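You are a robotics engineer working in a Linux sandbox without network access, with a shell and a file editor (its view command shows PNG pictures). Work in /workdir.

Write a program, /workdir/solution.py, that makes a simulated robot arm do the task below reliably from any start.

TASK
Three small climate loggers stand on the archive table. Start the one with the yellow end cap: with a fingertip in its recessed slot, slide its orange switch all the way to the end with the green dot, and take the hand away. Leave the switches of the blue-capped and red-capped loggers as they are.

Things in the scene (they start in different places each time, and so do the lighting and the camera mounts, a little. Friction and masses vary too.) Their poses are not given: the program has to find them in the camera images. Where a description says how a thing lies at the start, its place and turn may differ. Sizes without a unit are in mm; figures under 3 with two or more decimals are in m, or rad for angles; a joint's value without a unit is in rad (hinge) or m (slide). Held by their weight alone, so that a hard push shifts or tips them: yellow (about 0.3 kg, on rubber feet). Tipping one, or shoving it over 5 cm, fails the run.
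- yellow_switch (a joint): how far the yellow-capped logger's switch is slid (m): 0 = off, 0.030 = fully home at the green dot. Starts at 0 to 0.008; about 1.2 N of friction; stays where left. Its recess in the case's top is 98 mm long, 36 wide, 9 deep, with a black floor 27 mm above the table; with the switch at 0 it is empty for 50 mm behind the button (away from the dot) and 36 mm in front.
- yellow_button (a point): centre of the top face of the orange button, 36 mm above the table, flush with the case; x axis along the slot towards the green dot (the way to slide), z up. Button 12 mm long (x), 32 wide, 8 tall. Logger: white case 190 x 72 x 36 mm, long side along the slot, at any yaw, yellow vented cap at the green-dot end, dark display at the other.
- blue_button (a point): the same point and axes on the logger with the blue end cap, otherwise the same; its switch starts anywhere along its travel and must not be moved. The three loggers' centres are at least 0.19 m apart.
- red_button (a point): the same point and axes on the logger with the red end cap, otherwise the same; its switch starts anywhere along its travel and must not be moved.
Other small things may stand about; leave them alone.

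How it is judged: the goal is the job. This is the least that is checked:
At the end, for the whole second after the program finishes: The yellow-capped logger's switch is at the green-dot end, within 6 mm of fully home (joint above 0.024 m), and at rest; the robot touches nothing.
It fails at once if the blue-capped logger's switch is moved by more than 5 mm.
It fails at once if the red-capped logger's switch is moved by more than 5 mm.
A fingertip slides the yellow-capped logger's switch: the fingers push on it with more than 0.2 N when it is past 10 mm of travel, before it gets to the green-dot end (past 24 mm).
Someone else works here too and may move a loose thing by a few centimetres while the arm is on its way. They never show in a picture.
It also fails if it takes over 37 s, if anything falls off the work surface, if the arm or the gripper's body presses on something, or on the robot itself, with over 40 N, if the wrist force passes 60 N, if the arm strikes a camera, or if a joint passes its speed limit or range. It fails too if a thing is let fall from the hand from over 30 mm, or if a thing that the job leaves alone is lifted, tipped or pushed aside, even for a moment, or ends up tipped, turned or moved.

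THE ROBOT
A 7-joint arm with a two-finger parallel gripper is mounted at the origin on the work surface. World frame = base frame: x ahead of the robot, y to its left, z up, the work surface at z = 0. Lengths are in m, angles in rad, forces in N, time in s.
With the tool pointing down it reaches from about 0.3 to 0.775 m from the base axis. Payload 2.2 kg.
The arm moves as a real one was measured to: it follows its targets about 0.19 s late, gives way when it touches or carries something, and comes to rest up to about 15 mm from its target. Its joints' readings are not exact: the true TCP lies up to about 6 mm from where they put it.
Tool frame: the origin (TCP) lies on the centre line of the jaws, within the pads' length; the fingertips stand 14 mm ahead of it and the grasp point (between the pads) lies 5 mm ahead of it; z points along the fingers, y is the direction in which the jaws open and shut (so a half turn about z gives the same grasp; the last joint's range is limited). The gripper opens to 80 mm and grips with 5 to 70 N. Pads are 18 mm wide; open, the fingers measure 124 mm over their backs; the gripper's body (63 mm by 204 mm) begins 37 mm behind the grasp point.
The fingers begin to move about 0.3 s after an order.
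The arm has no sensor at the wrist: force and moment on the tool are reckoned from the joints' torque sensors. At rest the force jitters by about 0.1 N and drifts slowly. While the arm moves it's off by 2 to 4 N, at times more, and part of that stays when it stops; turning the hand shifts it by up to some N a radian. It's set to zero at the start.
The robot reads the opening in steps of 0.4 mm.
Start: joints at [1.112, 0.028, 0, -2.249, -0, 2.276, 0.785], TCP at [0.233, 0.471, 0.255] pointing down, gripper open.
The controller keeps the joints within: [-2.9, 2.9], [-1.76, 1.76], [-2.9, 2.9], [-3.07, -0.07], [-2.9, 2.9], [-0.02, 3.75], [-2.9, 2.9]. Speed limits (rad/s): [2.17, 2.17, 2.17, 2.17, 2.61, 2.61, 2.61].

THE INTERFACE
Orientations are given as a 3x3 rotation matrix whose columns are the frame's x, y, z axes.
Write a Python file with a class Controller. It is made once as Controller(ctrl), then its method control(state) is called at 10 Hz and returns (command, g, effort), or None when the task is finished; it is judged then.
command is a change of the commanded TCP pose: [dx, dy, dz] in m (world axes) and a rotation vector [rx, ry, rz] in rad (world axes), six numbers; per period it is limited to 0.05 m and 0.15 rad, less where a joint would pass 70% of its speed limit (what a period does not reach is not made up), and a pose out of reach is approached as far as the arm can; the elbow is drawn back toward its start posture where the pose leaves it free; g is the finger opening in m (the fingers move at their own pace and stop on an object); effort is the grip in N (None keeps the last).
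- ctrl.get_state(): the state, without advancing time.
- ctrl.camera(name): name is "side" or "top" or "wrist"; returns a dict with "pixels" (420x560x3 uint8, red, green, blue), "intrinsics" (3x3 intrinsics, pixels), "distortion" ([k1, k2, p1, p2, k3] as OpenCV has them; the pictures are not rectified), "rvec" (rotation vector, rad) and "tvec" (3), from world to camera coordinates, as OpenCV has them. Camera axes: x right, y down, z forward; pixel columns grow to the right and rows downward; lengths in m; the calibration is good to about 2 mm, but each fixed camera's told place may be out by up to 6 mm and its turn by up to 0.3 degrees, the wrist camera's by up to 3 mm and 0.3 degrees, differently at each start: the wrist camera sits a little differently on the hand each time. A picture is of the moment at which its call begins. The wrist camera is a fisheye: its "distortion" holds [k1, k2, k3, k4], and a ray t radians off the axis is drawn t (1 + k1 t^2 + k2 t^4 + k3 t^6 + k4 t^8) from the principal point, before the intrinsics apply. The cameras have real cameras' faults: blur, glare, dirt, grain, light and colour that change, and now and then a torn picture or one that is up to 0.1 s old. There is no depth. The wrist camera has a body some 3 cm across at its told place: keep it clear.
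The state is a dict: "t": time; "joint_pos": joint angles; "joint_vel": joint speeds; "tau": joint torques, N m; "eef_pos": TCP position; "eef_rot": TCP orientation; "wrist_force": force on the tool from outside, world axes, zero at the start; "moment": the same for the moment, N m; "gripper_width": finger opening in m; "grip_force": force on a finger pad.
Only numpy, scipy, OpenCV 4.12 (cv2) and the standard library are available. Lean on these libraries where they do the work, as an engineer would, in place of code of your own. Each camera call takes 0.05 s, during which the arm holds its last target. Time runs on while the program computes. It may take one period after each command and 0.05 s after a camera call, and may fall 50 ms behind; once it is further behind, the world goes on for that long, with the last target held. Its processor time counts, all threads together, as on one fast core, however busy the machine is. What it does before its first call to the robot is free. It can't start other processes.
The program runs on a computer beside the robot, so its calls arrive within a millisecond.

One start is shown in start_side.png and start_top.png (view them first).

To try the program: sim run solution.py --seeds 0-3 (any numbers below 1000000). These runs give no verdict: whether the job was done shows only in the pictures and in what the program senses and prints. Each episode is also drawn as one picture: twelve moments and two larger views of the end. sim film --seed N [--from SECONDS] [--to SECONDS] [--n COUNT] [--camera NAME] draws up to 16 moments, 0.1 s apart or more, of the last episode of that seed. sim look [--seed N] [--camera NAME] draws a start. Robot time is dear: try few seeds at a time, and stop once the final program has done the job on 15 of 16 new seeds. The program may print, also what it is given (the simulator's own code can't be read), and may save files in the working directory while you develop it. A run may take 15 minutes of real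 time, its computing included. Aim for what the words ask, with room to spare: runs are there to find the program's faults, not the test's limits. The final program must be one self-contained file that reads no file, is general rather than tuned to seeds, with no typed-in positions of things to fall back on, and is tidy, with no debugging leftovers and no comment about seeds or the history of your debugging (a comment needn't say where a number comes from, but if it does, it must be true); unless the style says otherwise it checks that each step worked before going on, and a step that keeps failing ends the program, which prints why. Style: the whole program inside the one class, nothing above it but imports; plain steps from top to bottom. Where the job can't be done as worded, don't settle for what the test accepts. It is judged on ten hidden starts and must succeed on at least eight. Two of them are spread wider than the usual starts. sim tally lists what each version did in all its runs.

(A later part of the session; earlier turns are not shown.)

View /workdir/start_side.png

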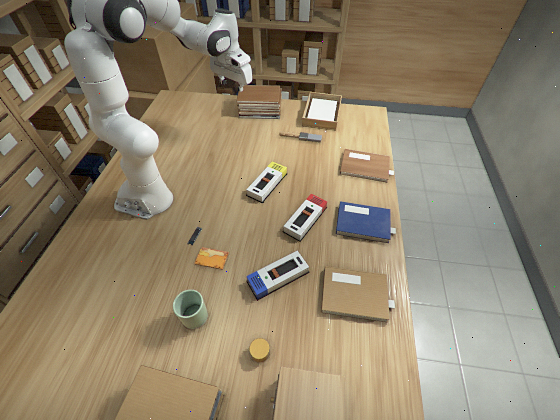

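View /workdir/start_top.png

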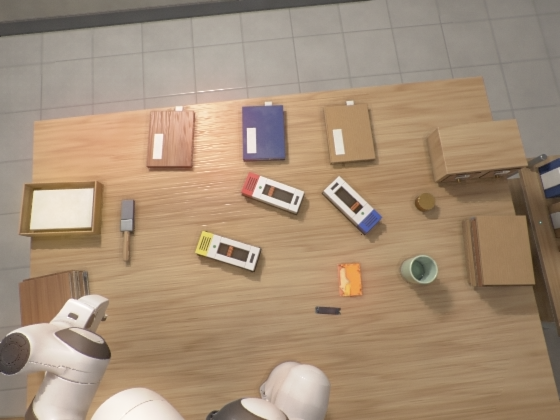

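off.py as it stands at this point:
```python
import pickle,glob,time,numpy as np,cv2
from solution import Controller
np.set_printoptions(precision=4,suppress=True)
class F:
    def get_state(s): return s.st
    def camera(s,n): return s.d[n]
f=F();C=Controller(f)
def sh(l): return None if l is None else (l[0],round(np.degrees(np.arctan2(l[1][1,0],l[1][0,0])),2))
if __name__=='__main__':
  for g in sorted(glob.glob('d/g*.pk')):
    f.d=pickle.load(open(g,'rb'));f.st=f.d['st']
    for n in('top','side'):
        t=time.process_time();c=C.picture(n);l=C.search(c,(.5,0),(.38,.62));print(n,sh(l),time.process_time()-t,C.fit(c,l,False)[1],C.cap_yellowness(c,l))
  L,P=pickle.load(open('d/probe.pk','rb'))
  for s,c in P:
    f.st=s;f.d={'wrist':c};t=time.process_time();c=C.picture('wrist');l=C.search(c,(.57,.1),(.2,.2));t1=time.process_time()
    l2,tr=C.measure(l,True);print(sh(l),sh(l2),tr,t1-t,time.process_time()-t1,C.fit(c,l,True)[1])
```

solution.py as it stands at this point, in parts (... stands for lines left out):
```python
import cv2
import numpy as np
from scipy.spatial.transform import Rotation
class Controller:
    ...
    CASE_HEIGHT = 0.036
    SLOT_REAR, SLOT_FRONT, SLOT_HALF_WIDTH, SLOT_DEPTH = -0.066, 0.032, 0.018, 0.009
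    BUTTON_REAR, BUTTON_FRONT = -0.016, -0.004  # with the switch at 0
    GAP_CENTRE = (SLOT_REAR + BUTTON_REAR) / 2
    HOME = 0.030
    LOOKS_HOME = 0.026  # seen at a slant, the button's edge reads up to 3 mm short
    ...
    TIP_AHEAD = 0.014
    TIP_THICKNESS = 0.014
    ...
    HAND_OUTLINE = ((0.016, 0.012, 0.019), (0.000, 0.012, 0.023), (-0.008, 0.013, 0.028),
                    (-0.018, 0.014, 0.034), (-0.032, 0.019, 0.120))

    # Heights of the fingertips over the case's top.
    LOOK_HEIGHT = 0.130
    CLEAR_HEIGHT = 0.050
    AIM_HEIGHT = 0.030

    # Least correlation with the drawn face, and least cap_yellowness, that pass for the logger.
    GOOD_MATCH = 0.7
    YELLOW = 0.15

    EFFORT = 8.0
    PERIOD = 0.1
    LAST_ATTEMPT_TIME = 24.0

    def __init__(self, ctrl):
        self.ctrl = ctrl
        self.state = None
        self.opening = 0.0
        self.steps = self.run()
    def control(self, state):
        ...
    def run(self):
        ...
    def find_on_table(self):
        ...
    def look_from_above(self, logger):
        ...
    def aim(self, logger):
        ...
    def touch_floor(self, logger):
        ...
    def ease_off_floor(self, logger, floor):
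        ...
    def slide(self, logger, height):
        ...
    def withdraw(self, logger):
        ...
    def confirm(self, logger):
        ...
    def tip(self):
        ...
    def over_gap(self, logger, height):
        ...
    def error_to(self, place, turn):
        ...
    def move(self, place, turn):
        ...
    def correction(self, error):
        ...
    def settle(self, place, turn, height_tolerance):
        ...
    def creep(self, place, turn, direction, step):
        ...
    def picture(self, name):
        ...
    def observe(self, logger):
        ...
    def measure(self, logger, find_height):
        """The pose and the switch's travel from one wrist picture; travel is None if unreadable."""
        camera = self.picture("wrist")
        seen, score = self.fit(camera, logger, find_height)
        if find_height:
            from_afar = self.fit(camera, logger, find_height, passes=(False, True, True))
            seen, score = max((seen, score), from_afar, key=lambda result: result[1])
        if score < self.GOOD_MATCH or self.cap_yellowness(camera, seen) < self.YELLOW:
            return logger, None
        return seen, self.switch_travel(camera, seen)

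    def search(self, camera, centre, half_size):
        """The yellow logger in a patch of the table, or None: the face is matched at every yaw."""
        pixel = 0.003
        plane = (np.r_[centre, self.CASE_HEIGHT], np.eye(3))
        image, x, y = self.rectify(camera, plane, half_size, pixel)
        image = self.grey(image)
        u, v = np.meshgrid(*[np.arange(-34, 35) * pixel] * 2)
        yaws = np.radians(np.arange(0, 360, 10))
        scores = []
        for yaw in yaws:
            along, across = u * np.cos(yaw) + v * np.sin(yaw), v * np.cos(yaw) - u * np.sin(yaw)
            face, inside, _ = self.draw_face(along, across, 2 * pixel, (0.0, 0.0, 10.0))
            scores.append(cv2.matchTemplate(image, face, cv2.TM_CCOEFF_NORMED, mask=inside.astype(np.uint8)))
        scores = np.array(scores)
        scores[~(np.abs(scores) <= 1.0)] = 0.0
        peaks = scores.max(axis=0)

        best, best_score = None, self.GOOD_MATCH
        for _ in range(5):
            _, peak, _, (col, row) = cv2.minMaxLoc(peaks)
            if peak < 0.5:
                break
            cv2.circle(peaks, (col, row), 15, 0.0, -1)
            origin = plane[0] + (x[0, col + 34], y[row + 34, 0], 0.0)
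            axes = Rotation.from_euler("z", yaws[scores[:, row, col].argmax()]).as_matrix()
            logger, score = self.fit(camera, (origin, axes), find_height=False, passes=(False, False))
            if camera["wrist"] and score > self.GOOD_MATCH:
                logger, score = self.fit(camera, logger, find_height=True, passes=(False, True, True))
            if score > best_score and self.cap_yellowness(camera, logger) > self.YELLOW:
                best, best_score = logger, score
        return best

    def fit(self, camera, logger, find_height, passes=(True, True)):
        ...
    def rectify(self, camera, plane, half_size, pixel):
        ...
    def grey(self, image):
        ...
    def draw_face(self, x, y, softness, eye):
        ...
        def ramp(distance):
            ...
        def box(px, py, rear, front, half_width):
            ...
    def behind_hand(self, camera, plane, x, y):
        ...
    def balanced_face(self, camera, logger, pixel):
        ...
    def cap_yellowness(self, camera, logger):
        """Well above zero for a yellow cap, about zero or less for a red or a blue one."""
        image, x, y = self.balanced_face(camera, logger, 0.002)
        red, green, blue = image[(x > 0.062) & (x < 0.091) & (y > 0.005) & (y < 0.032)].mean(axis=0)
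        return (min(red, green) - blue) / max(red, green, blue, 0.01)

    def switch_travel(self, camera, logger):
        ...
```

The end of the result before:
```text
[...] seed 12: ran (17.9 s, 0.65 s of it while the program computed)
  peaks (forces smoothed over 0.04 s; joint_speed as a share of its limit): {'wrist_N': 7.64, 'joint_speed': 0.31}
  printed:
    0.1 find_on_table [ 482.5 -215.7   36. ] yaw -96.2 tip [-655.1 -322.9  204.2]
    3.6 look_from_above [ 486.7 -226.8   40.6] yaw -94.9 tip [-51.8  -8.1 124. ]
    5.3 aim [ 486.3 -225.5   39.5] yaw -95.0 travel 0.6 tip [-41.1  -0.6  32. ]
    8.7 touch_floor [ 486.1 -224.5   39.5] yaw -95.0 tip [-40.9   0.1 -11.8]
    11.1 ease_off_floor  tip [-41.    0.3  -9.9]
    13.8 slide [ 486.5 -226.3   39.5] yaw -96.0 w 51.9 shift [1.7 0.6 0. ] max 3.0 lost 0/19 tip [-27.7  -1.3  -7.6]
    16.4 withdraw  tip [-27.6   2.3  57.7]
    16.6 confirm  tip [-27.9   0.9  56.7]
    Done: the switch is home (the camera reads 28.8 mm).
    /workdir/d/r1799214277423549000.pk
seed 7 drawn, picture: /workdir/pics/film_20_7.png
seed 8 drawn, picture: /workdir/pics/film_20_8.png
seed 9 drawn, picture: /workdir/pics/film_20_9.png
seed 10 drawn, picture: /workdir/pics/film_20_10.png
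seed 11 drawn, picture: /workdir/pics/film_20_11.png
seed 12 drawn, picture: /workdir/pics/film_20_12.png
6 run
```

```bash
cd /workdir; for s in 9 10 $(seq 100 121); do sim look --seed $s --camera top; done | sed 's/picture: //' > looks; python3 -c "
import cv2,numpy as np
im=[cv2.imread(f.strip())[110:350,80:480] for f in open('looks')]
cv2.imwrite('m.png',np.vstack([np.hstack(im[i:i+4]) for i in range(0,24,4)]))"
cat > marg.py <<'E'
import pickle,sys
from off import *
for fn in sorted(glob.glob('d/r*.pk'))[-12:]:
    log,pics,ms=pickle.load(open(fn,'rb'));o={}
    for ph,st,l,r,i in ms:
        if i>=len(pics): continue
        C.state=st;c=pics[i][2];L,s=C.fit(c,r[0],False);o.setdefault(ph,[]).append((s,C.cap_yellowness(c,L),C.switch_travel(c,L) is None))
    rec=[];oy=C.cap_yellowness;of=C.fit
    def fit(*a,**k):
        r=of(*a,**k);rec.append((round(r[1],2),round(float(oy(a[0],r[0])),2)));return r
    C.fit=fit
    for i in (0,1):
        C.state=pics[i][1];C.search(pics[i][2],(.5,0) if i==0 else ms[0][2][0][:2],(.38,.62) if i==0 else (.2,.2));rec.append('|')
    del C.fit
    print(fn[-8:],{k:(np.min(v,0)[:2].round(2).tolist(),int(np.sum(v,0)[2])) for k,v in o.items()});print('    ',rec)
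E
python3 marg.py
```

View /workdir/m.png

View /workdir/pics/film_20_9.png

```text
70438.pk {'aim': ([0.9, 0.32], 0), 'touch_floor': ([0.88, 0.33], 0), 'slide': ([0.82, 0.33], 0), 'confirm': ([0.94, 0.34], 0)}
     [(0.99, 0.32), (0.98, -0.39), (0.93, 0.01), (0.72, 0.15), (0.73, 0.13), '|', (0.99, 0.32), (0.95, 0.33), (0.59, 0.18), '|']
97889.pk {'aim': ([0.86, 0.3], 0), 'touch_floor': ([0.8, 0.3], 0), 'slide': ([0.73, 0.29], 0), 'confirm': ([0.9, 0.28], 0)}
     [(0.99, -0.47), (0.98, 0.39), (0.94, 0.01), (0.68, 0.19), (0.67, 0.2), '|', (0.98, 0.32), (0.95, 0.32), (0.66, 0.19), (0.55, 0.01), (0.48, 0.15), (0.0, -0.01), '|']
69818.pk {'aim': ([0.83, 0.33], 0), 'touch_floor': ([0.81, 0.34], 0), 'slide': ([0.75, 0.34], 0), 'confirm': ([0.87, 0.34], 0)}
     [(0.99, -0.51), (0.98, 0.37), (0.93, -0.0), (0.93, 0.2), (0.66, 0.2), '|', (0.95, 0.35), (0.93, 0.35), (0.67, 0.17), '|']
51589.pk {'aim': ([0.85, 0.39], 0), 'touch_floor': ([0.81, 0.39], 0), 'slide': ([0.74, 0.41], 0), 'confirm': ([0.92, 0.39], 0)}
     [(0.98, -0.55), (0.98, 0.41), (0.94, -0.01), (0.71, 0.18), (0.69, 0.18), '|', (0.96, 0.4), (0.92, 0.41), (0.65, 0.15), '|']
94386.pk {'aim': ([0.86, 0.47], 0), 'touch_floor': ([0.81, 0.46], 0), 'slide': ([0.74, 0.47], 0), 'confirm': ([0.92, 0.47], 0)}
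     [(0.98, -0.43), (0.98, 0.37), (0.93, -0.02), (0.72, 0.01), (0.91, 0.13), '|', (0.98, 0.46), (0.94, 0.46), (0.69, 0.2), '|']
67971.pk {'aim': ([0.87, 0.45], 0), 'touch_floor': ([0.81, 0.45], 0), 'slide': ([0.73, 0.45], 0), 'confirm': ([0.93, 0.45], 0)}
     [(0.99, -0.45), (0.99, 0.41), (0.94, 0.01), (0.92, 0.18), (0.72, 0.0), '|', (0.99, 0.44), (0.94, 0.44), (0.7, 0.2), '|']
30972.pk {'aim': ([0.93, 0.41], 0), 'touch_floor': ([0.87, 0.41], 0), 'slide': ([0.79, 0.42], 0), 'confirm': ([0.96, 0.38], 0)}
     [(0.95, -0.02), (0.99, 0.42), (0.98, -0.43), (0.66, 0.14), (0.69, 0.16), '|', (0.99, 0.39), (0.97, 0.4), (0.7, 0.15), (0.71, -0.44), (0.0, -0.44), (0.66, -0.0), (0.56, 0.01), '|']
73720.pk {'aim': ([0.94, 0.34], 0), 'touch_floor': ([0.9, 0.33], 0), 'slide': ([0.85, 0.33], 0), 'confirm': ([0.97, 0.35], 0)}
     [(0.98, 0.37), (0.97, -0.44), (0.93, 0.02), (0.66, 0.12), (0.61, 0.18), '|', (0.99, 0.33), (0.96, 0.33), (0.6, 0.16), '|']
41811.pk {'aim': ([0.87, 0.45], 0), 'touch_floor': ([0.81, 0.45], 0), 'slide': ([0.74, 0.45], 0), 'confirm': ([0.92, 0.45], 0)}
     [(0.99, -0.45), (0.99, 0.41), (0.94, 0.01), (0.92, 0.18), (0.72, 0.0), '|', (0.99, 0.43), (0.94, 0.44), (0.7, 0.2), '|']
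20605.pk {'aim': ([0.82, 0.5], 0), 'touch_floor': ([0.73, 0.5], 0), 'slide': ([0.65, 0.5], 0), 'confirm': ([0.92, 0.48], 0)}
     [(0.98, -0.53), (0.93, -0.0), (0.99, 0.43), (0.67, 0.19), (0.73, -0.1), '|', (0.97, 0.47), (0.94, 0.47), (0.68, 0.2), (0.66, -0.01), (0.57, -0.0), (0.58, 0.02), '|']
22109.pk {'aim': ([0.89, 0.33], 0), 'touch_floor': ([0.84, 0.33], 0), 'slide': ([0.75, 0.32], 0), 'confirm': ([0.94, 0.33], 0)}
     [(0.94, -0.28), (0.95, 0.27), (0.89, 0.02), (0.73, 0.07), (0.73, 0.01), '|', (0.98, 0.34), (0.97, 0.34), (0.59, 0.18), (0.59, -0.13), '|']
49000.pk {'aim': ([0.88, 0.44], 0), 'touch_floor': ([0.82, 0.43], 0), 'slide': ([0.72, 0.42], 0), 'confirm': ([0.93, 0.43], 0)}
     [(0.98, -0.51), (0.98, 0.39), (0.91, 0.17), (0.91, 0.17), (0.66, 0.01), '|', (0.97, 0.41), (0.94, 0.42), (0.86, 0.21), (0.54, 0.2), '|']
```

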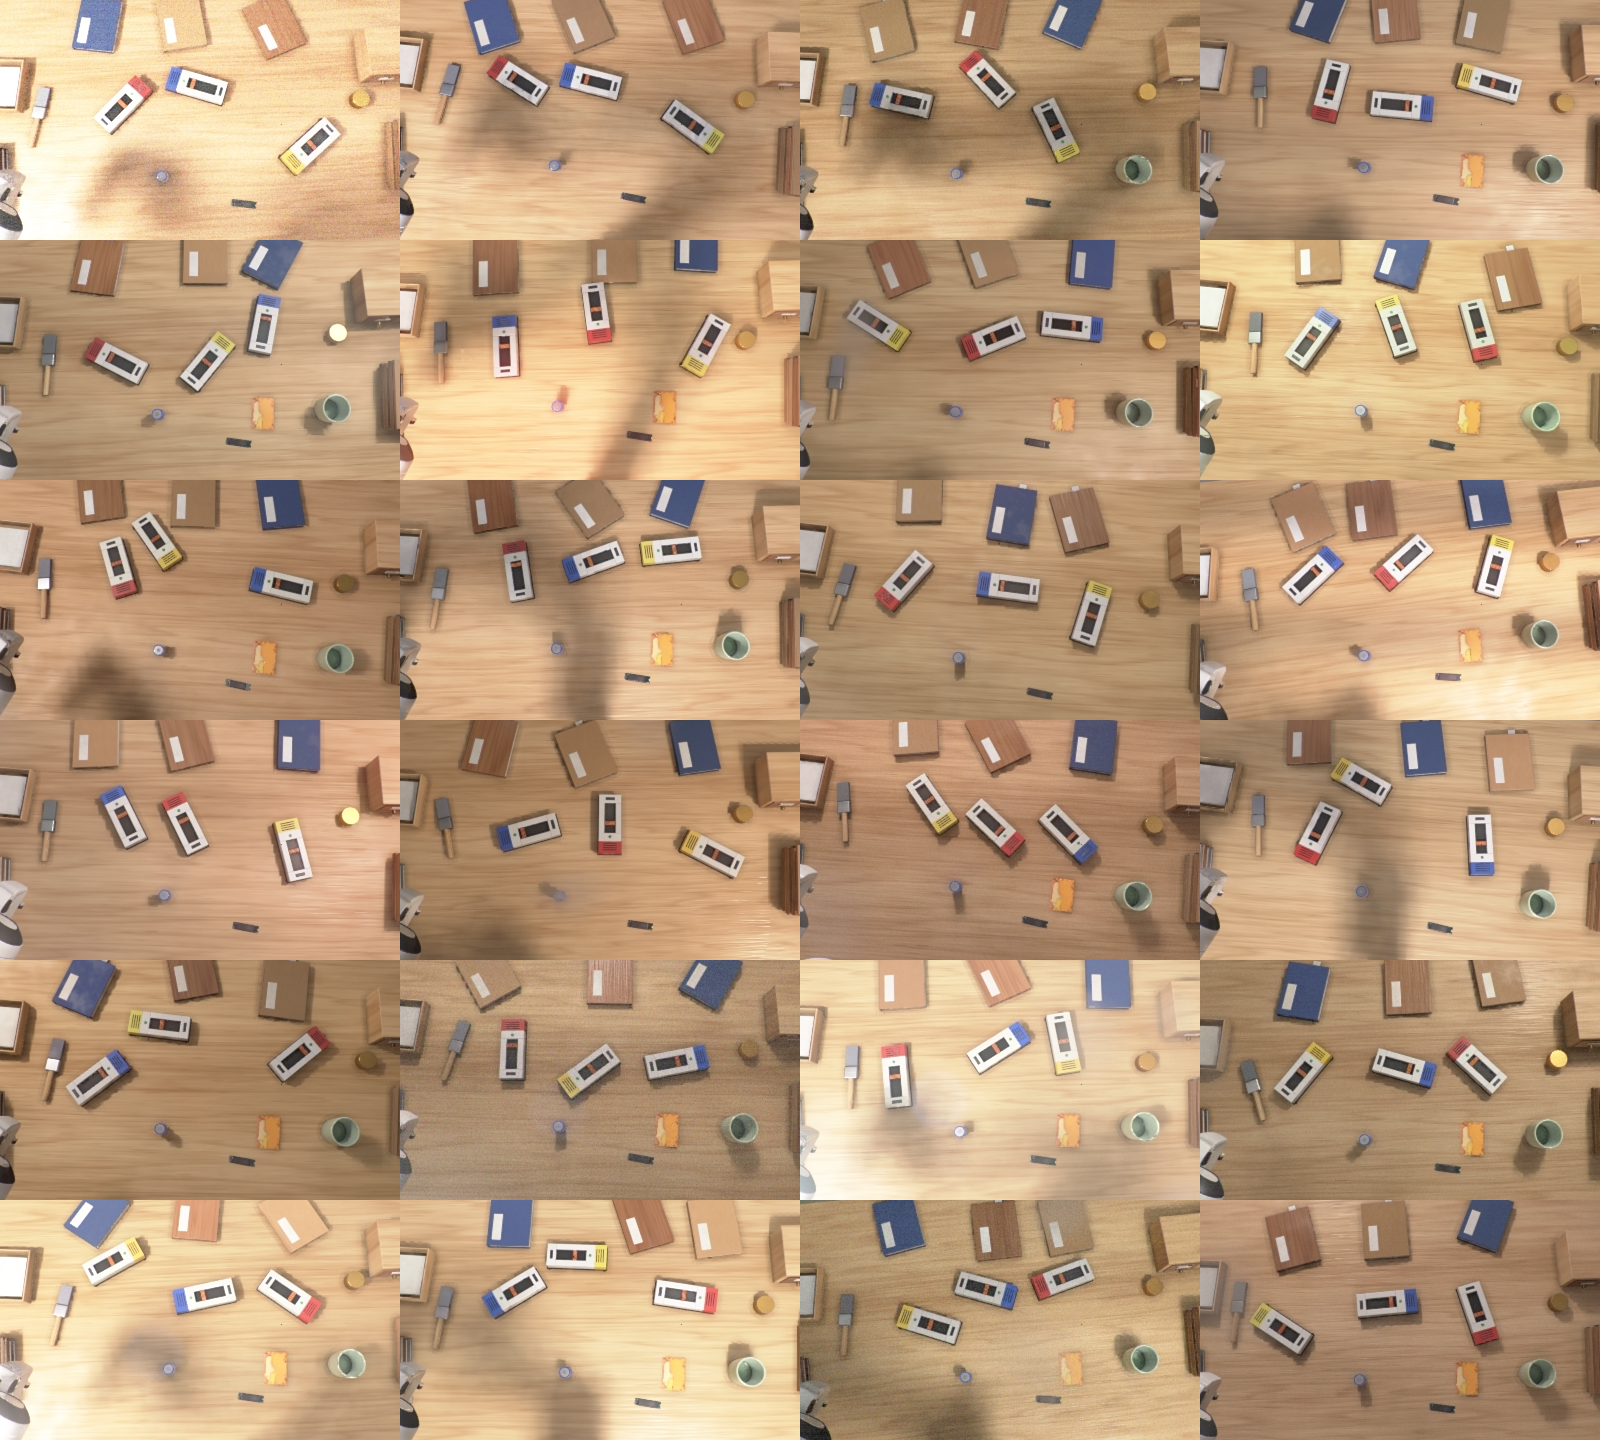

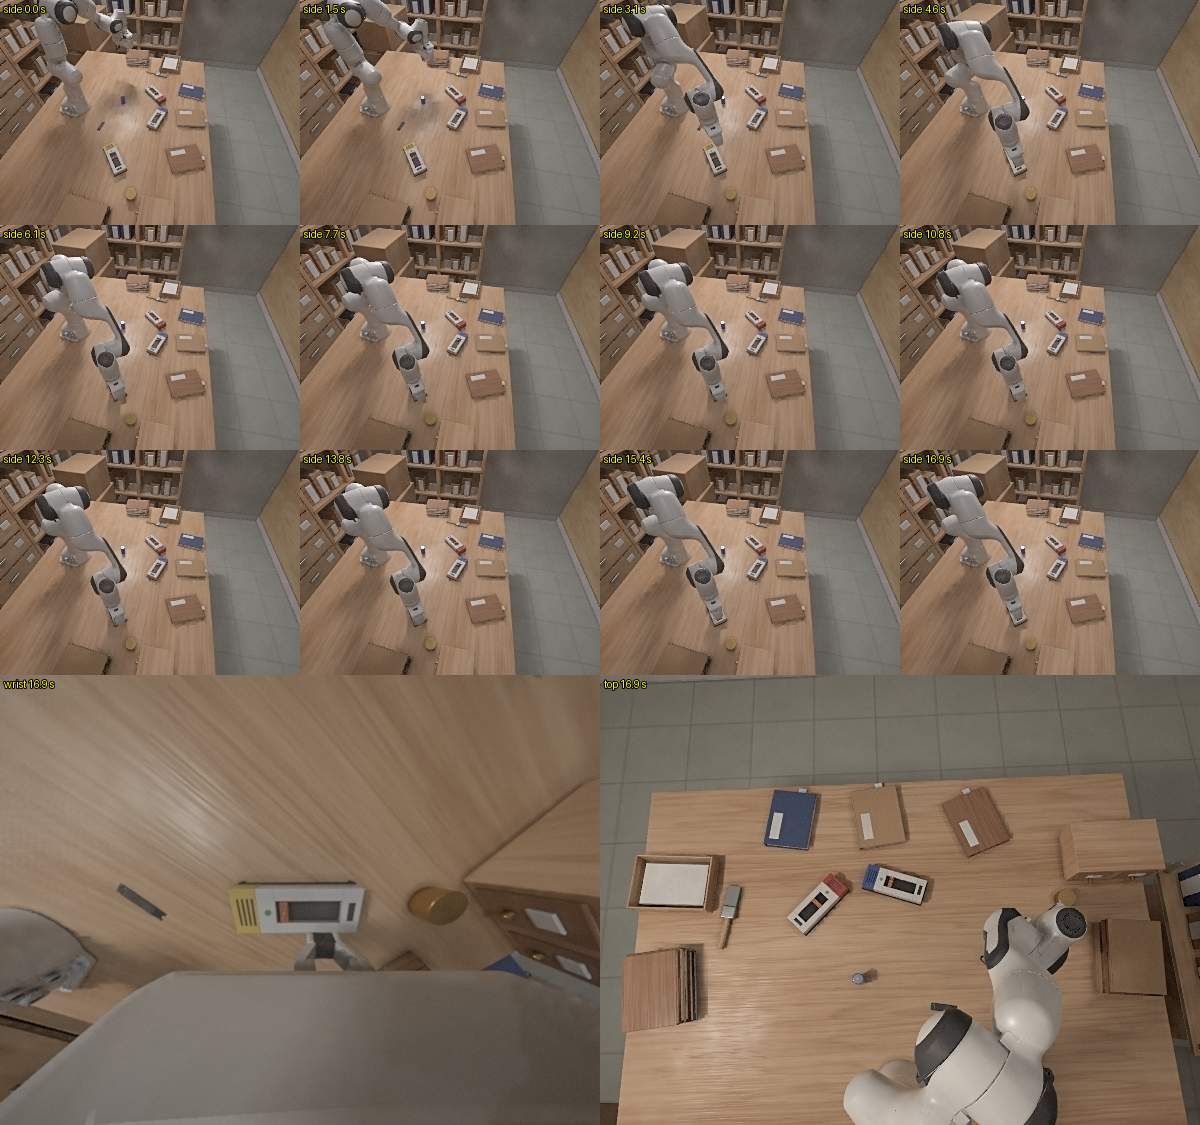

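```bash
cd /workdir; python3 - <<'E'
s=open('solution.py').read()
def rep(a,b):
    global s
    assert s.count(a)==1,a
    s=s.replace(a,b)
rep("return (min(red, green) - blue) / max(red, green, blue, 0.01)","return (green - blue - abs(red - green)) / max(red, green, blue, 0.01)")
rep("about zero or less for a red or a blue one.","about zero or less for a red or blue one or for wood.")
rep("best, best_score = None, self.GOOD_MATCH","best, best_merit = None, 0.0")
rep('''            if score > best_score and self.cap_yellowness(camera, logger) > self.YELLOW:
                best, best_score = logger, score
''','''            yellowness = self.cap_yellowness(camera, logger)
            if score > self.GOOD_MATCH and yellowness > self.YELLOW and score + yellowness > best_merit:
                best, best_merit = logger, score + yellowness
''')
rep("        if score < self.GOOD_MATCH or self","        least_score = self.GOOD_MATCH if find_height else self.TRACKING_MATCH\n        if score < least_score or self")
rep("    GOOD_MATCH = 0.7\n    YELLOW = 0.15\n","    GOOD_MATCH = 0.75\n    TRACKING_MATCH = 0.6\n    YELLOW = 0.12\n")
rep("LAST_ATTEMPT_TIME = 24.0","LAST_ATTEMPT_TIME = 22.5")
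open('solution.py','w').write(s)
E
python3 marg.py
cat solution.py wrap.txt > dev.py
cp dev.py inj.py; cat >> inj.py <<'E'

_Dev=Controller
class Controller(_Dev):
    n=0
    def off(s,l,a,b): return (l[0]+l[1]@np.array([a,b,0]), l[1]@Rotation.from_euler('z',.1).as_matrix())
    def look_from_above(s,l):
        r=yield from _Base.look_from_above(s,l); s.n+=1
        return s.off(r,.028,.02) if s.n==1 else r
    def aim(s,l):
        r,t=yield from _Base.aim(s,l)
        return (s.off(r,-.021,0.0),t) if s.n==2 else (r,t)
E
sim run inj.py --seeds 116
```

```text
70438.pk {'aim': ([0.9, 0.18], 0), 'touch_floor': ([0.88, 0.18], 0), 'slide': ([0.82, 0.19], 0), 'confirm': ([0.94, 0.2], 0)}
     [(0.99, 0.17), (0.98, -0.4), (0.93, -0.49), (0.72, -0.04), (0.73, -0.05), '|', (0.99, 0.18), (0.95, 0.19), (0.59, -0.0), '|']
97889.pk {'aim': ([0.86, 0.2], 0), 'touch_floor': ([0.8, 0.2], 0), 'slide': ([0.73, 0.2], 0), 'confirm': ([0.9, 0.19], 0)}
     [(0.99, -0.47), (0.98, 0.27), (0.94, -0.5), (0.68, -0.0), (0.67, 0.01), '|', (0.98, 0.22), (0.95, 0.22), (0.66, 0.0), (0.55, 0.01), (0.48, -0.0), (0.0, -0.01), '|']
69818.pk {'aim': ([0.83, 0.22], 0), 'touch_floor': ([0.81, 0.23], 0), 'slide': ([0.75, 0.23], 0), 'confirm': ([0.87, 0.24], 0)}
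     [(0.99, -0.51), (0.98, 0.26), (0.93, -0.55), (0.93, 0.01), (0.66, 0.03), '|', (0.95, 0.24), (0.93, 0.24), (0.67, -0.01), '|']
51589.pk {'aim': ([0.85, 0.3], 0), 'touch_floor': ([0.81, 0.29], 0), 'slide': ([0.74, 0.31], 0), 'confirm': ([0.92, 0.3], 0)}
     [(0.98, -0.55), (0.98, 0.32), (0.94, -0.57), (0.71, -0.01), (0.69, 0.01), '|', (0.96, 0.31), (0.92, 0.32), (0.65, 0.01), '|']
94386.pk {'aim': ([0.86, 0.32], 0), 'touch_floor': ([0.81, 0.31], 0), 'slide': ([0.74, 0.32], 0), 'confirm': ([0.92, 0.33], 0)}
     [(0.98, -0.43), (0.98, 0.28), (0.93, -0.55), (0.72, 0.01), (0.91, 0.03), '|', (0.98, 0.31), (0.94, 0.31), (0.69, 0.04), '|']
67971.pk {'aim': ([0.87, 0.35], 0), 'touch_floor': ([0.81, 0.35], 0), 'slide': ([0.73, 0.35], 0), 'confirm': ([0.93, 0.35], 0)}
     [(0.99, -0.45), (0.99, 0.32), (0.94, -0.51), (0.92, 0.01), (0.72, -0.0), '|', (0.99, 0.35), (0.94, 0.35), (0.7, 0.01), '|']
30972.pk {'aim': ([0.93, 0.34], 0), 'touch_floor': ([0.87, 0.34], 0), 'slide': ([0.79, 0.35], 0), 'confirm': ([0.96, 0.32], 0)}
     [(0.95, -0.49), (0.99, 0.36), (0.98, -0.43), (0.66, -0.03), (0.69, -0.05), '|', (0.99, 0.33), (0.97, 0.33), (0.7, -0.04), (0.71, -0.44), (0.66, -0.0), (0.56, 0.01), '|']
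73720.pk {'aim': ([0.94, 0.22], 0), 'touch_floor': ([0.9, 0.2], 0), 'slide': ([0.85, 0.2], 0), 'confirm': ([0.97, 0.22], 0)}
     [(0.98, 0.29), (0.97, -0.44), (0.93, -0.43), (0.66, 0.09), (0.61, 0.07), '|', (0.99, 0.2), (0.96, 0.2), (0.6, -0.01), '|']
41811.pk {'aim': ([0.87, 0.36], 0), 'touch_floor': ([0.81, 0.35], 0), 'slide': ([0.74, 0.35], 0), 'confirm': ([0.92, 0.36], 0)}
     [(0.99, -0.45), (0.99, 0.32), (0.94, -0.51), (0.92, 0.01), (0.72, -0.0), '|', (0.99, 0.33), (0.94, 0.35), (0.7, 0.01), '|']
20605.pk {'aim': ([0.82, 0.47], 0), 'touch_floor': ([0.73, 0.47], 0), 'slide': ([0.65, 0.46], 0), 'confirm': ([0.92, 0.45], 0)}
     [(0.98, -0.53), (0.93, -0.55), (0.99, 0.4), (0.67, 0.03), (0.73, -0.1), '|', (0.97, 0.44), (0.94, 0.44), (0.68, 0.01), (0.66, -0.01), (0.57, -0.0), (0.58, -0.01), '|']
22109.pk {'aim': ([0.89, 0.29], 0), 'touch_floor': ([0.84, 0.29], 0), 'slide': ([0.75, 0.28], 0), 'confirm': ([0.94, 0.29], 0)}
     [(0.94, -0.28), (0.95, 0.26), (0.89, -0.33), (0.73, 0.03), (0.73, 0.01), '|', (0.98, 0.31), (0.97, 0.31), (0.59, -0.04), (0.59, -0.13), '|']
49000.pk {'aim': ([0.88, 0.37], 0), 'touch_floor': ([0.82, 0.36], 0), 'slide': ([0.72, 0.35], 0), 'confirm': ([0.93, 0.36], 0)}
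     [(0.98, -0.51), (0.98, 0.34), (0.91, -0.03), (0.91, -0.01), (0.66, -0.01), '|', (0.97, 0.34), (0.94, 0.36), (0.86, 0.0), (0.54, -0.01), '|']
seed 116: ran (27.87 s, 0.92 s of it while the program computed)
  peaks (forces smoothed over 0.04 s; joint_speed as a share of its limit): {'wrist_N': 3.45, 'joint_speed': 0.3}
  printed:
    0.1 find_on_table [ 564.7 -213.2   36. ] yaw -172.3 tip [ 237.7 -722.1  204.3]
    4.0 look_from_above [ 547.1 -252.9   37.3] yaw -165.3 tip [-65.  -30.4 125.7]
    Attempt failed at 6.4 s: the wrist camera has lost the logger
    7.2 withdraw  tip [-45.4   2.5  45.2]
    8.5 look_from_above [ 571.1 -228.5   36.1] yaw -171.0 tip [-16.7  17.9 132.8]
    11.3 aim [ 592.2 -223.    35.8] yaw -165.1 travel 6.4 tip [-21.5   2.6  27.8]
    Attempt failed at 11.6 s: the logger is no longer under the fingertips
    12.5 withdraw  tip [-38.2   6.2  41.1]
    13.8 look_from_above [ 572.4 -229.2   36.5] yaw -171.0 tip [-62.   -8.9 132.3]
    16.8 aim [ 571.5 -226.3   35.8] yaw -170.8 travel 6.5 tip [-42.1   0.   28. ]
    19.6 touch_floor [ 571.6 -225.5   35.8] yaw -170.7 tip [-41.7   0.1  -7.9]
    21.9 ease_off_floor  tip [-41.5   0.5  -6.4]
    24.1 slide [ 570.9 -224.9   35.8] yaw -170.9 w 51.9 shift [ 0.6 -0.8  0. ] max 1.2 lost 0/16 tip [-26.3   0.4  -5.8]
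    26.4 withdraw  tip [-27.7   1.   56.4]
    26.5 confirm  tip [-26.5   0.3  55.1]
    Done: the switch is home (the camera reads 29.6 mm).
    /workdir/d/r1799214484090762511.pk
seed 116 drawn, picture: /workdir/pics/film_21_116.png
1 run
```

```bash
cd /workdir; sed -i 's/YELLOW = 0.12/YELLOW = 0.09/' solution.py; cat solution.py; awk 'length>120' solution.py
```

```text
import cv2
import numpy as np
from scipy.spatial.transform import Rotation


class Controller:
    """Slides the yellow-capped logger's switch home with a fingertip in its slot.

    The logger's feet hold little better than its switch does, so a plain push may drag it
    along. The fingers therefore enter the slot shut and open there: one slides the button
    while the other braces the case at the slot's rear wall.

    A logger's pose is (origin, axes): the centre of the case's top face, and a rotation
    matrix with x towards the green dot and z up. Lengths are in m. The steps are
    generators that yield one command per period; one that fails raises RuntimeError.
    """

    # The logger; places along it are x in its own frame.
    CASE_HEIGHT = 0.036
    SLOT_REAR, SLOT_FRONT, SLOT_HALF_WIDTH, SLOT_DEPTH = -0.066, 0.032, 0.018, 0.009
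    BUTTON_REAR, BUTTON_FRONT = -0.016, -0.004  # with the switch at 0
    GAP_CENTRE = (SLOT_REAR + BUTTON_REAR) / 2
    HOME = 0.030
    LOOKS_HOME = 0.026  # seen at a slant, the button's edge reads up to 3 mm short

    # The fingers, whose jaw axis is laid along the slot.
    TIP_AHEAD = 0.014
    TIP_THICKNESS = 0.014
    # Outline of the shut hand as (z, half x, half y) in the tool frame, with a margin.
    HAND_OUTLINE = ((0.016, 0.012, 0.019), (0.000, 0.012, 0.023), (-0.008, 0.013, 0.028),
                    (-0.018, 0.014, 0.034), (-0.032, 0.019, 0.120))

    # Heights of the fingertips over the case's top.
    LOOK_HEIGHT = 0.130
    CLEAR_HEIGHT = 0.050
    AIM_HEIGHT = 0.030

    # Least correlation with the drawn face, and least cap_yellowness, that pass for the logger.
    GOOD_MATCH = 0.75
    TRACKING_MATCH = 0.6
    YELLOW = 0.09

    EFFORT = 8.0
    PERIOD = 0.1
    LAST_ATTEMPT_TIME = 22.5

    def __init__(self, ctrl):
        self.ctrl = ctrl
        self.state = None
        self.opening = 0.0
        self.steps = self.run()

    def control(self, state):
        self.state = state
        command = next(self.steps, None)
        return None if command is None else (command, self.opening, self.EFFORT)

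    # ---------------------------------------------------------------- the job

    def run(self):
        try:
            logger = yield from self.find_on_table()
        except RuntimeError as problem:
            print(f"Giving up: {problem}")
            return

        while self.state["t"] < self.LAST_ATTEMPT_TIME:
            try:
                logger = yield from self.look_from_above(logger)
                logger, travel = yield from self.aim(logger)
                if travel < self.LOOKS_HOME:
                    logger, floor = yield from self.touch_floor(logger)
                    height = yield from self.ease_off_floor(logger, floor)
                    logger = yield from self.slide(logger, height)
                    yield from self.withdraw(logger)
                    travel = yield from self.confirm(logger)
                print(f"Done: the switch is home (the camera reads {travel * 1000:.1f} mm).")
                return
            except RuntimeError as problem:
                print(f"Attempt failed at {self.state['t']:.1f} s: {problem}")
                yield from self.withdraw(logger)
        print("Giving up: no time is left for another attempt.")

    def find_on_table(self):
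        """Rough pose of the yellow logger, from the fixed cameras."""
        for name in ("top", "side") * 3:
            yield np.zeros(6)
            logger = self.search(self.picture(name), (0.5, 0.0), (0.38, 0.62))
            if logger is not None:
                return logger
        raise RuntimeError("the fixed cameras show no yellow-capped logger")

    def look_from_above(self, logger):
        """Goes over the logger and finds it afresh, as it may have been moved."""
        yield from self.move(*self.over_gap(logger, self.LOOK_HEIGHT))
        for name, reach in (("wrist", 0.20), ("wrist", 0.20), ("side", 0.35), ("top", 0.35)):
            yield np.zeros(6)
            found = self.search(self.picture(name), logger[0][:2], (reach, reach))
            if found is not None:
                return found
        raise RuntimeError("the yellow-capped logger is not to be seen near its last place")

    def aim(self, logger):
        """Brings the fingertips just over the gap behind the button, until a new picture agrees."""
        yield from self.move(*self.over_gap(logger, self.AIM_HEIGHT))
        for _ in range(4):
            logger, travel = yield from self.observe(logger)
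            place, turn = self.over_gap(logger, self.AIM_HEIGHT)
            along, across, up = np.abs((place - self.tip()) @ logger[1])
            if along < 0.003 and across < 0.002 and up < 0.006:
                return logger, travel
            yield from self.settle(place, turn, height_tolerance=0.004)
        raise RuntimeError("the fingertips would not line up with the slot")

    def touch_floor(self, logger):
        """Lowers the fingertips until they touch; returns the logger and the height of the slot's floor."""
        down = np.array([0.0, 0.0, -1.0])
        free_forces = [self.state["wrist_force"][2]]
        deadline = self.state["t"] + 6.0
        misses = 0
        while True:
            depth = logger[0][2] - self.tip()[2]
            if depth < -0.005:
                seen, travel = self.measure(logger, find_height=False)
                if travel is not None and np.linalg.norm(seen[0] - logger[0]) < 0.004:
                    logger, misses = seen, 0
                else:
                    misses += 1
                free_forces.append(self.state["wrist_force"][2])
            if self.state["grip_force"] > 1.0 or self.state["wrist_force"][2] - np.median(free_forces[-4:]) > 6.0:
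                break
            if misses == 3:
                raise RuntimeError("the logger is no longer under the fingertips")
            if depth > self.SLOT_DEPTH + 0.008 or self.state["t"] > deadline:
                raise RuntimeError("the fingertips found no floor in the slot")
            step = 0.0 if misses else 0.003 if depth < -0.008 else 0.001
            yield self.creep(*self.over_gap(logger, 0.0), down, step)
        if depth < self.SLOT_DEPTH / 2:
            raise RuntimeError("the fingertips stopped short of the slot's floor")
        return logger, self.tip()[2]

    def ease_off_floor(self, logger, floor):
        """Lifts the fingertips just off the floor; returns the height to hold, from the case's top."""
        height = floor + 0.002 - logger[0][2]
        place, turn = self.over_gap(logger, height)
        for _ in range(25):
            if self.tip()[2] > floor + 0.0003 and self.state["grip_force"] < 0.2:
                break
            yield self.creep(place, turn, logger[1][:, 2], 0.001)
        else:
            raise RuntimeError("the fingertips would not come off the slot's floor")
        yield from self.settle(place, turn, height_tolerance=0.001)
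        if self.tip()[2] > floor + 0.005:
            raise RuntimeError("the fingertips rose too far to catch the button")
        return height

    def slide(self, logger, height):
        """Opens the fingers to the switch's stop, advancing so that the rear one stays at the rear wall."""
        start, forward = logger[0], logger[1][:, 0]
        place, turn = self.over_gap(logger, height)
        gap_at_home = self.BUTTON_REAR + self.HOME - self.SLOT_REAR
        full_opening = gap_at_home - 2 * self.TIP_THICKNESS
        end = self.SLOT_REAR + gap_at_home / 2
        free_force = self.state["wrist_force"]
        deadline = self.state["t"] + 6.0
        while True:
            logger, _ = self.measure(logger, find_height=False)
            width = self.state["gripper_width"]
            stalled = self.state["grip_force"] > 0.6 * self.EFFORT
            if width > full_opening + 0.003 or (stalled and width > full_opening - 0.002):
                return logger
            if np.linalg.norm(logger[0] - start) > 0.012:
                raise RuntimeError("the logger is being pushed along")
            if np.linalg.norm((self.state["wrist_force"] - free_force)[:2]) > 12.0:
                raise RuntimeError("the fingertips jammed in the slot")
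            if self.state["t"] > deadline:
                raise RuntimeError("the fingers did not open as far as the switch's stop")

            # The fingers are ordered a little ahead, as they answer late and must reach the stop.
            left = max(end - (self.tip() - start) @ forward, 0.0)
            self.opening = max(self.opening, full_opening - 2 * left + 0.006)
            step = 0.0 if left < 0.001 else np.clip(0.25 * left, 0.0006, 0.0012)
            yield self.creep(place, turn, forward, step)

    def withdraw(self, logger):
        """Shuts the fingers to let go of the button and the wall, then lifts them straight up."""
        let_go = max(self.state["gripper_width"] - 0.015, 0.002)
        self.opening = 0.0
        for _ in range(15):
            if self.state["gripper_width"] < let_go:
                break
            yield np.zeros(6)
        place, turn = self.tip(), self.state["eef_rot"]
        for _ in range(20):
            if self.tip()[2] > logger[0][2]:
                break
            yield self.creep(place, turn, logger[1][:, 2], 0.002)
        place[2] = max(place[2], logger[0][2] + self.CLEAR_HEIGHT)
        yield from self.move(place, turn)

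    def confirm(self, logger):
        """Checks that the hand is clear and the switch is home."""
        logger, travel = yield from self.observe(logger)
        if self.tip()[2] < logger[0][2] + 0.015:
            raise RuntimeError("the hand is not clear of the logger")
        if travel < self.LOOKS_HOME:
            raise RuntimeError(f"the switch stopped at {travel * 1000:.1f} mm")
        return travel

    # ---------------------------------------------------------------- motion

    def tip(self):
        return self.state["eef_pos"] + self.TIP_AHEAD * self.state["eef_rot"][:, 2]

    def over_gap(self, logger, height):
        """Fingertip place and hand turn over the gap behind the button, camera facing outward."""
        origin, axes = logger
        place = origin + axes @ (self.GAP_CENTRE, 0.0, height)
        outward = origin
        if np.linalg.norm((place - self.tip())[:2]) < 0.1:
            outward = self.state["eef_rot"][:, 0]
        side = 1.0 if axes[:, 1] @ outward > 0 else -1.0
        return place, np.column_stack([side * axes[:, 1], side * axes[:, 0], -axes[:, 2]])

    def error_to(self, place, turn):
        """The six-number command that leads from the present pose to the given one."""
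        twist = Rotation.from_matrix(turn @ self.state["eef_rot"].T).as_rotvec()
        return np.r_[place - self.tip(), twist]

    def move(self, place, turn):
        """A smooth straight move, then a pause for the arm to catch up."""
        error = self.error_to(place, turn)
        distance, angle = np.linalg.norm(error[:3]), np.linalg.norm(error[3:])
        duration = max(0.4, 3.0 * np.sqrt(distance), angle / 0.85)
        phase = np.linspace(0.0, np.pi, int(np.ceil(duration / self.PERIOD)) + 1)
        for share in np.diff(-np.cos(phase) / 2):
            yield share * error
        for _ in range(3):
            yield np.zeros(6)

    def correction(self, error):
        """One period's feedback; the extra gain on small errors takes up the joints' sticking."""
        shift = 0.2 * error[:3] + np.clip(0.15 * error[:3], -0.0003, 0.0003)
        return np.r_[np.clip(shift, -0.01, 0.01), np.clip(0.1 * error[3:], -0.05, 0.05)]

    def settle(self, place, turn, height_tolerance):
        """Trims away what a move has left over."""
        close = 0
        for _ in range(20):
            error = self.error_to(place, turn)
            near = np.linalg.norm(error[:2]) < 0.0015 and abs(error[2]) < height_tolerance
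            close = close + 1 if near and np.linalg.norm(error[3:]) < 0.03 else 0
            if close == 2:
                return
            yield self.correction(error)

    def creep(self, place, turn, direction, step):
        """A command that takes one step along the line through place, steering onto that line."""
        error = self.error_to(place, turn)
        error[:3] -= (error[:3] @ direction) * direction
        return self.correction(error) + np.r_[step * direction, 0.0, 0.0, 0.0]

    # ---------------------------------------------------------------- vision

    def picture(self, name):
        """A picture and its calibration; also brings the state up to that moment."""
        self.state = self.ctrl.get_state()
        camera = dict(self.ctrl.camera(name))
        camera["wrist"] = name == "wrist"
        camera["rotation"] = Rotation.from_rotvec(np.ravel(camera["rvec"])).as_matrix()
        camera["eye"] = -camera["rotation"].T @ np.ravel(camera["tvec"])
        return camera

    def observe(self, logger):
        """The logger's pose and its switch's travel, once two wrist pictures in a row agree."""
        last_travel = np.inf
        for _ in range(6):
            seen, travel = self.measure(logger, find_height=True)
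            if travel is not None:
                if np.linalg.norm(seen[0] - logger[0]) < 0.0015 and abs(travel - last_travel) < 0.001:
                    return seen, travel
                logger, last_travel = seen, travel
            yield np.zeros(6)
        raise RuntimeError("the wrist camera has lost the logger")

    def measure(self, logger, find_height):
        """The pose and the switch's travel from one wrist picture; travel is None if unreadable."""
        camera = self.picture("wrist")
        seen, score = self.fit(camera, logger, find_height)
        if find_height:
            from_afar = self.fit(camera, logger, find_height, passes=(False, True, True))
            seen, score = max((seen, score), from_afar, key=lambda result: result[1])
        least_score = self.GOOD_MATCH if find_height else self.TRACKING_MATCH
        if score < least_score or self.cap_yellowness(camera, seen) < self.YELLOW:
            return logger, None
        return seen, self.switch_travel(camera, seen)

    def search(self, camera, centre, half_size):
        """The yellow logger in a patch of the table, or None: the face is matched at every yaw."""
        pixel = 0.003
        plane = (np.r_[centre, self.CASE_HEIGHT], np.eye(3))
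        image, x, y = self.rectify(camera, plane, half_size, pixel)
        image = self.grey(image)
        u, v = np.meshgrid(*[np.arange(-34, 35) * pixel] * 2)
        yaws = np.radians(np.arange(0, 360, 10))
        scores = []
        for yaw in yaws:
            along, across = u * np.cos(yaw) + v * np.sin(yaw), v * np.cos(yaw) - u * np.sin(yaw)
            face, inside, _ = self.draw_face(along, across, 2 * pixel, (0.0, 0.0, 10.0))
            scores.append(cv2.matchTemplate(image, face, cv2.TM_CCOEFF_NORMED, mask=inside.astype(np.uint8)))
        scores = np.array(scores)
        scores[~(np.abs(scores) <= 1.0)] = 0.0
        peaks = scores.max(axis=0)

        best, best_merit = None, 0.0
        for _ in range(5):
            _, peak, _, (col, row) = cv2.minMaxLoc(peaks)
            if peak < 0.5:
                break
            cv2.circle(peaks, (col, row), 15, 0.0, -1)
            origin = plane[0] + (x[0, col + 34], y[row + 34, 0], 0.0)
            axes = Rotation.from_euler("z", yaws[scores[:, row, col].argmax()]).as_matrix()
            logger, score = self.fit(camera, (origin, axes), find_height=False, passes=(False, False))
            if camera["wrist"] and score > self.GOOD_MATCH:
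                logger, score = self.fit(camera, logger, find_height=True, passes=(False, True, True))
            yellowness = self.cap_yellowness(camera, logger)
            if score > self.GOOD_MATCH and yellowness > self.YELLOW and score + yellowness > best_merit:
                best, best_merit = logger, score + yellowness
        return best

    def fit(self, camera, logger, find_height, passes=(True, True)):
        """Refines a pose by aligning the drawn face with the picture; returns it and the correlation.

        Each pass works on edges (True), which is exact, or on brightness, which reaches further.
        """
        pixel, half_size = 0.001, (0.11, 0.05)
        centre = np.array(half_size) / pixel
        motion = cv2.MOTION_AFFINE if find_height else cv2.MOTION_EUCLIDEAN
        criteria = (cv2.TERM_CRITERIA_COUNT | cv2.TERM_CRITERIA_EPS, 25, 1e-4)
        origin, axes = logger
        for on_edges in passes:
            image, x, y = self.rectify(camera, (origin, axes), half_size, pixel)
            image = self.grey(image)
            face, usable, walls = self.draw_face(x, y, pixel, (camera["eye"] - origin) @ axes)
            if camera["wrist"]:
                usable &= ~self.behind_hand(camera, (origin, axes), x, y)
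            if on_edges:
                # Shadows and the slot's unevenly lit walls would pull a fit on plain brightness aside.
                image, face = (p - cv2.GaussianBlur(p, (0, 0), 3.0) for p in (image, face))
                usable &= ~walls
            try:
                score, warp = cv2.findTransformECC(image, face, np.eye(2, 3, dtype=np.float32),
                                                   motion, criteria, usable.astype(np.uint8), 5 if on_edges else 11)
            except cv2.error:
                return logger, 0.0
            warp = cv2.invertAffineTransform(warp).astype(float)
            shown = origin + axes[:, :2] @ (warp @ np.r_[centre, 1.0] - centre) * pixel
            # A face that shows too large is nearer to the camera than the plane it was drawn on.
            origin = camera["eye"] + (shown - camera["eye"]) / np.linalg.norm(warp[:, 0])
            axes = axes @ Rotation.from_euler("z", np.arctan2(warp[1, 0], warp[0, 0])).as_matrix()
        if abs(origin[2] - self.CASE_HEIGHT) > 0.015:
            return logger, 0.0
        return (origin, axes), score

    def rectify(self, camera, plane, half_size, pixel):
        """The picture redrawn on a plane (origin, axes), with each pixel's x and y in that plane."""
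        origin, axes = plane
        cols, rows = np.round(np.array(half_size) / pixel).astype(int)
        corner = origin - pixel * axes[:, :2] @ (cols, rows)
        to_ray = camera["rotation"] @ np.column_stack([pixel * axes[:, :2], corner - camera["eye"]])
        lens = cv2.fisheye if camera["wrist"] else cv2
        maps = lens.initUndistortRectifyMap(np.array(camera["intrinsics"]), np.array(camera["distortion"]),
                                            np.linalg.inv(to_ray), np.eye(3),
                                            (2 * cols + 1, 2 * rows + 1), cv2.CV_32FC1)
        image = cv2.remap(camera["pixels"], *maps, cv2.INTER_LINEAR).astype(np.float32)
        x, y = np.meshgrid(np.arange(-cols, cols + 1) * pixel, np.arange(-rows, rows + 1) * pixel)
        return image, x, y

    def grey(self, image):
        """Mean of green and blue, in which the cap, the dot and the vents all show."""
        return (image[..., 1] + image[..., 2]) / 2

    def draw_face(self, x, y, softness, eye):
        """The yellow logger's top in grey as seen from eye, with masks of the case and the slot's walls."""
        def ramp(distance):
            return np.clip(distance / softness + 0.5, 0.0, 1.0)

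        def box(px, py, rear, front, half_width):
            return ramp(np.minimum(np.minimum(px - rear, front - px), half_width - np.abs(py)))

        slot = (self.SLOT_REAR, self.SLOT_FRONT, self.SLOT_HALF_WIDTH)
        sink = self.SLOT_DEPTH / eye[2]
        opening = box(x, y, *slot)
        floor = np.minimum(opening, box(x + sink * (x - eye[0]), y + sink * (y - eye[1]), *slot))
        display = box(x, y, -0.0855, -0.0765, 0.015)
        dot = ramp(0.0047 - np.hypot(x - 0.043, y))
        cap = ramp(x - 0.058)
        vents = sum(box(x, y, at - 0.0013, at + 0.0013, 0.022) for at in (0.064, 0.071, 0.078, 0.085))
        face = 1.0 - 0.45 * opening - 0.3 * floor - 0.7 * display - 0.5 * dot - 0.3 * cap - 0.45 * vents
        walls = cv2.dilate((opening - floor > 0.5).astype(np.uint8), np.ones((7, 7), np.uint8)) > 0
        return face.astype(np.float32), (np.abs(x) < 0.091) & (np.abs(y) < 0.030), walls

    def behind_hand(self, camera, plane, x, y):
        """Which points of a plane the gripper hides from the wrist camera."""
        to_tool = self.state["eef_rot"].T
        eye = to_tool @ (camera["eye"] - self.state["eef_pos"])
        rays = np.dstack([x, y]) @ (to_tool @ plane[1][:, :2]).T + to_tool @ (plane[0] - camera["eye"])
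        hidden = np.zeros(x.shape, bool)
        for z, half_x, half_y in self.HAND_OUTLINE:
            reach = np.minimum((z - eye[2]) / rays[..., 2], 1.0)
            aside = np.abs(eye[1] + reach * rays[..., 1]) - self.state["gripper_width"] / 2
            hidden |= (eye[0] + reach * rays[..., 0] < half_x) & (aside < half_y)
        return hidden

    def balanced_face(self, camera, logger, pixel):
        """The camera's half of the logger's top, in colours relative to the white case."""
        image, x, y = self.rectify(camera, logger, (0.095, 0.036), pixel)
        y = y * np.sign((camera["eye"] - logger[0]) @ logger[1][:, 1])
        white = np.median(image[(x > -0.02) & (x < 0.052) & (y > 0.022) & (y < 0.032)], axis=0)
        return image / np.maximum(white, 1.0), x, y

    def cap_yellowness(self, camera, logger):
        """Well above zero for a yellow cap, about zero or less for a red or blue one or for wood."""
        image, x, y = self.balanced_face(camera, logger, 0.002)
        red, green, blue = image[(x > 0.062) & (x < 0.091) & (y > 0.005) & (y < 0.032)].mean(axis=0)
        return (green - blue - abs(red - green)) / max(red, green, blue, 0.01)

    def switch_travel(self, camera, logger):
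        """The switch's travel from the orange button's front edge, or None if no button shows."""
        image, x, y = self.balanced_face(camera, logger, 0.0005)
        rows = (y[:, 0] > 0.005) & (y[:, 0] < 0.014)
        cols = (x[0] > self.BUTTON_REAR - 0.003) & (x[0] < self.SLOT_FRONT - 0.001)
        orange = (image[rows, :, 0] - image[rows, :, 2]).mean(axis=0)[cols]
        level = (orange.max() + np.percentile(orange, 25)) / 2
        # Only the stretch about the button counts, as the slot's front wall may mirror it.
        middle = np.convolve(orange, np.ones(24), "same").argmax()
        button = np.flatnonzero(orange[:middle + 16] > level)
        if orange.max() - level < 0.06 or len(button) < 10 or orange[button[-1]:].min() > level:
            return None
        edge = [button[-1] + 1, button[-1]]
        return np.interp(level, orange[edge], x[0, cols][edge]) - self.BUTTON_FRONT
```

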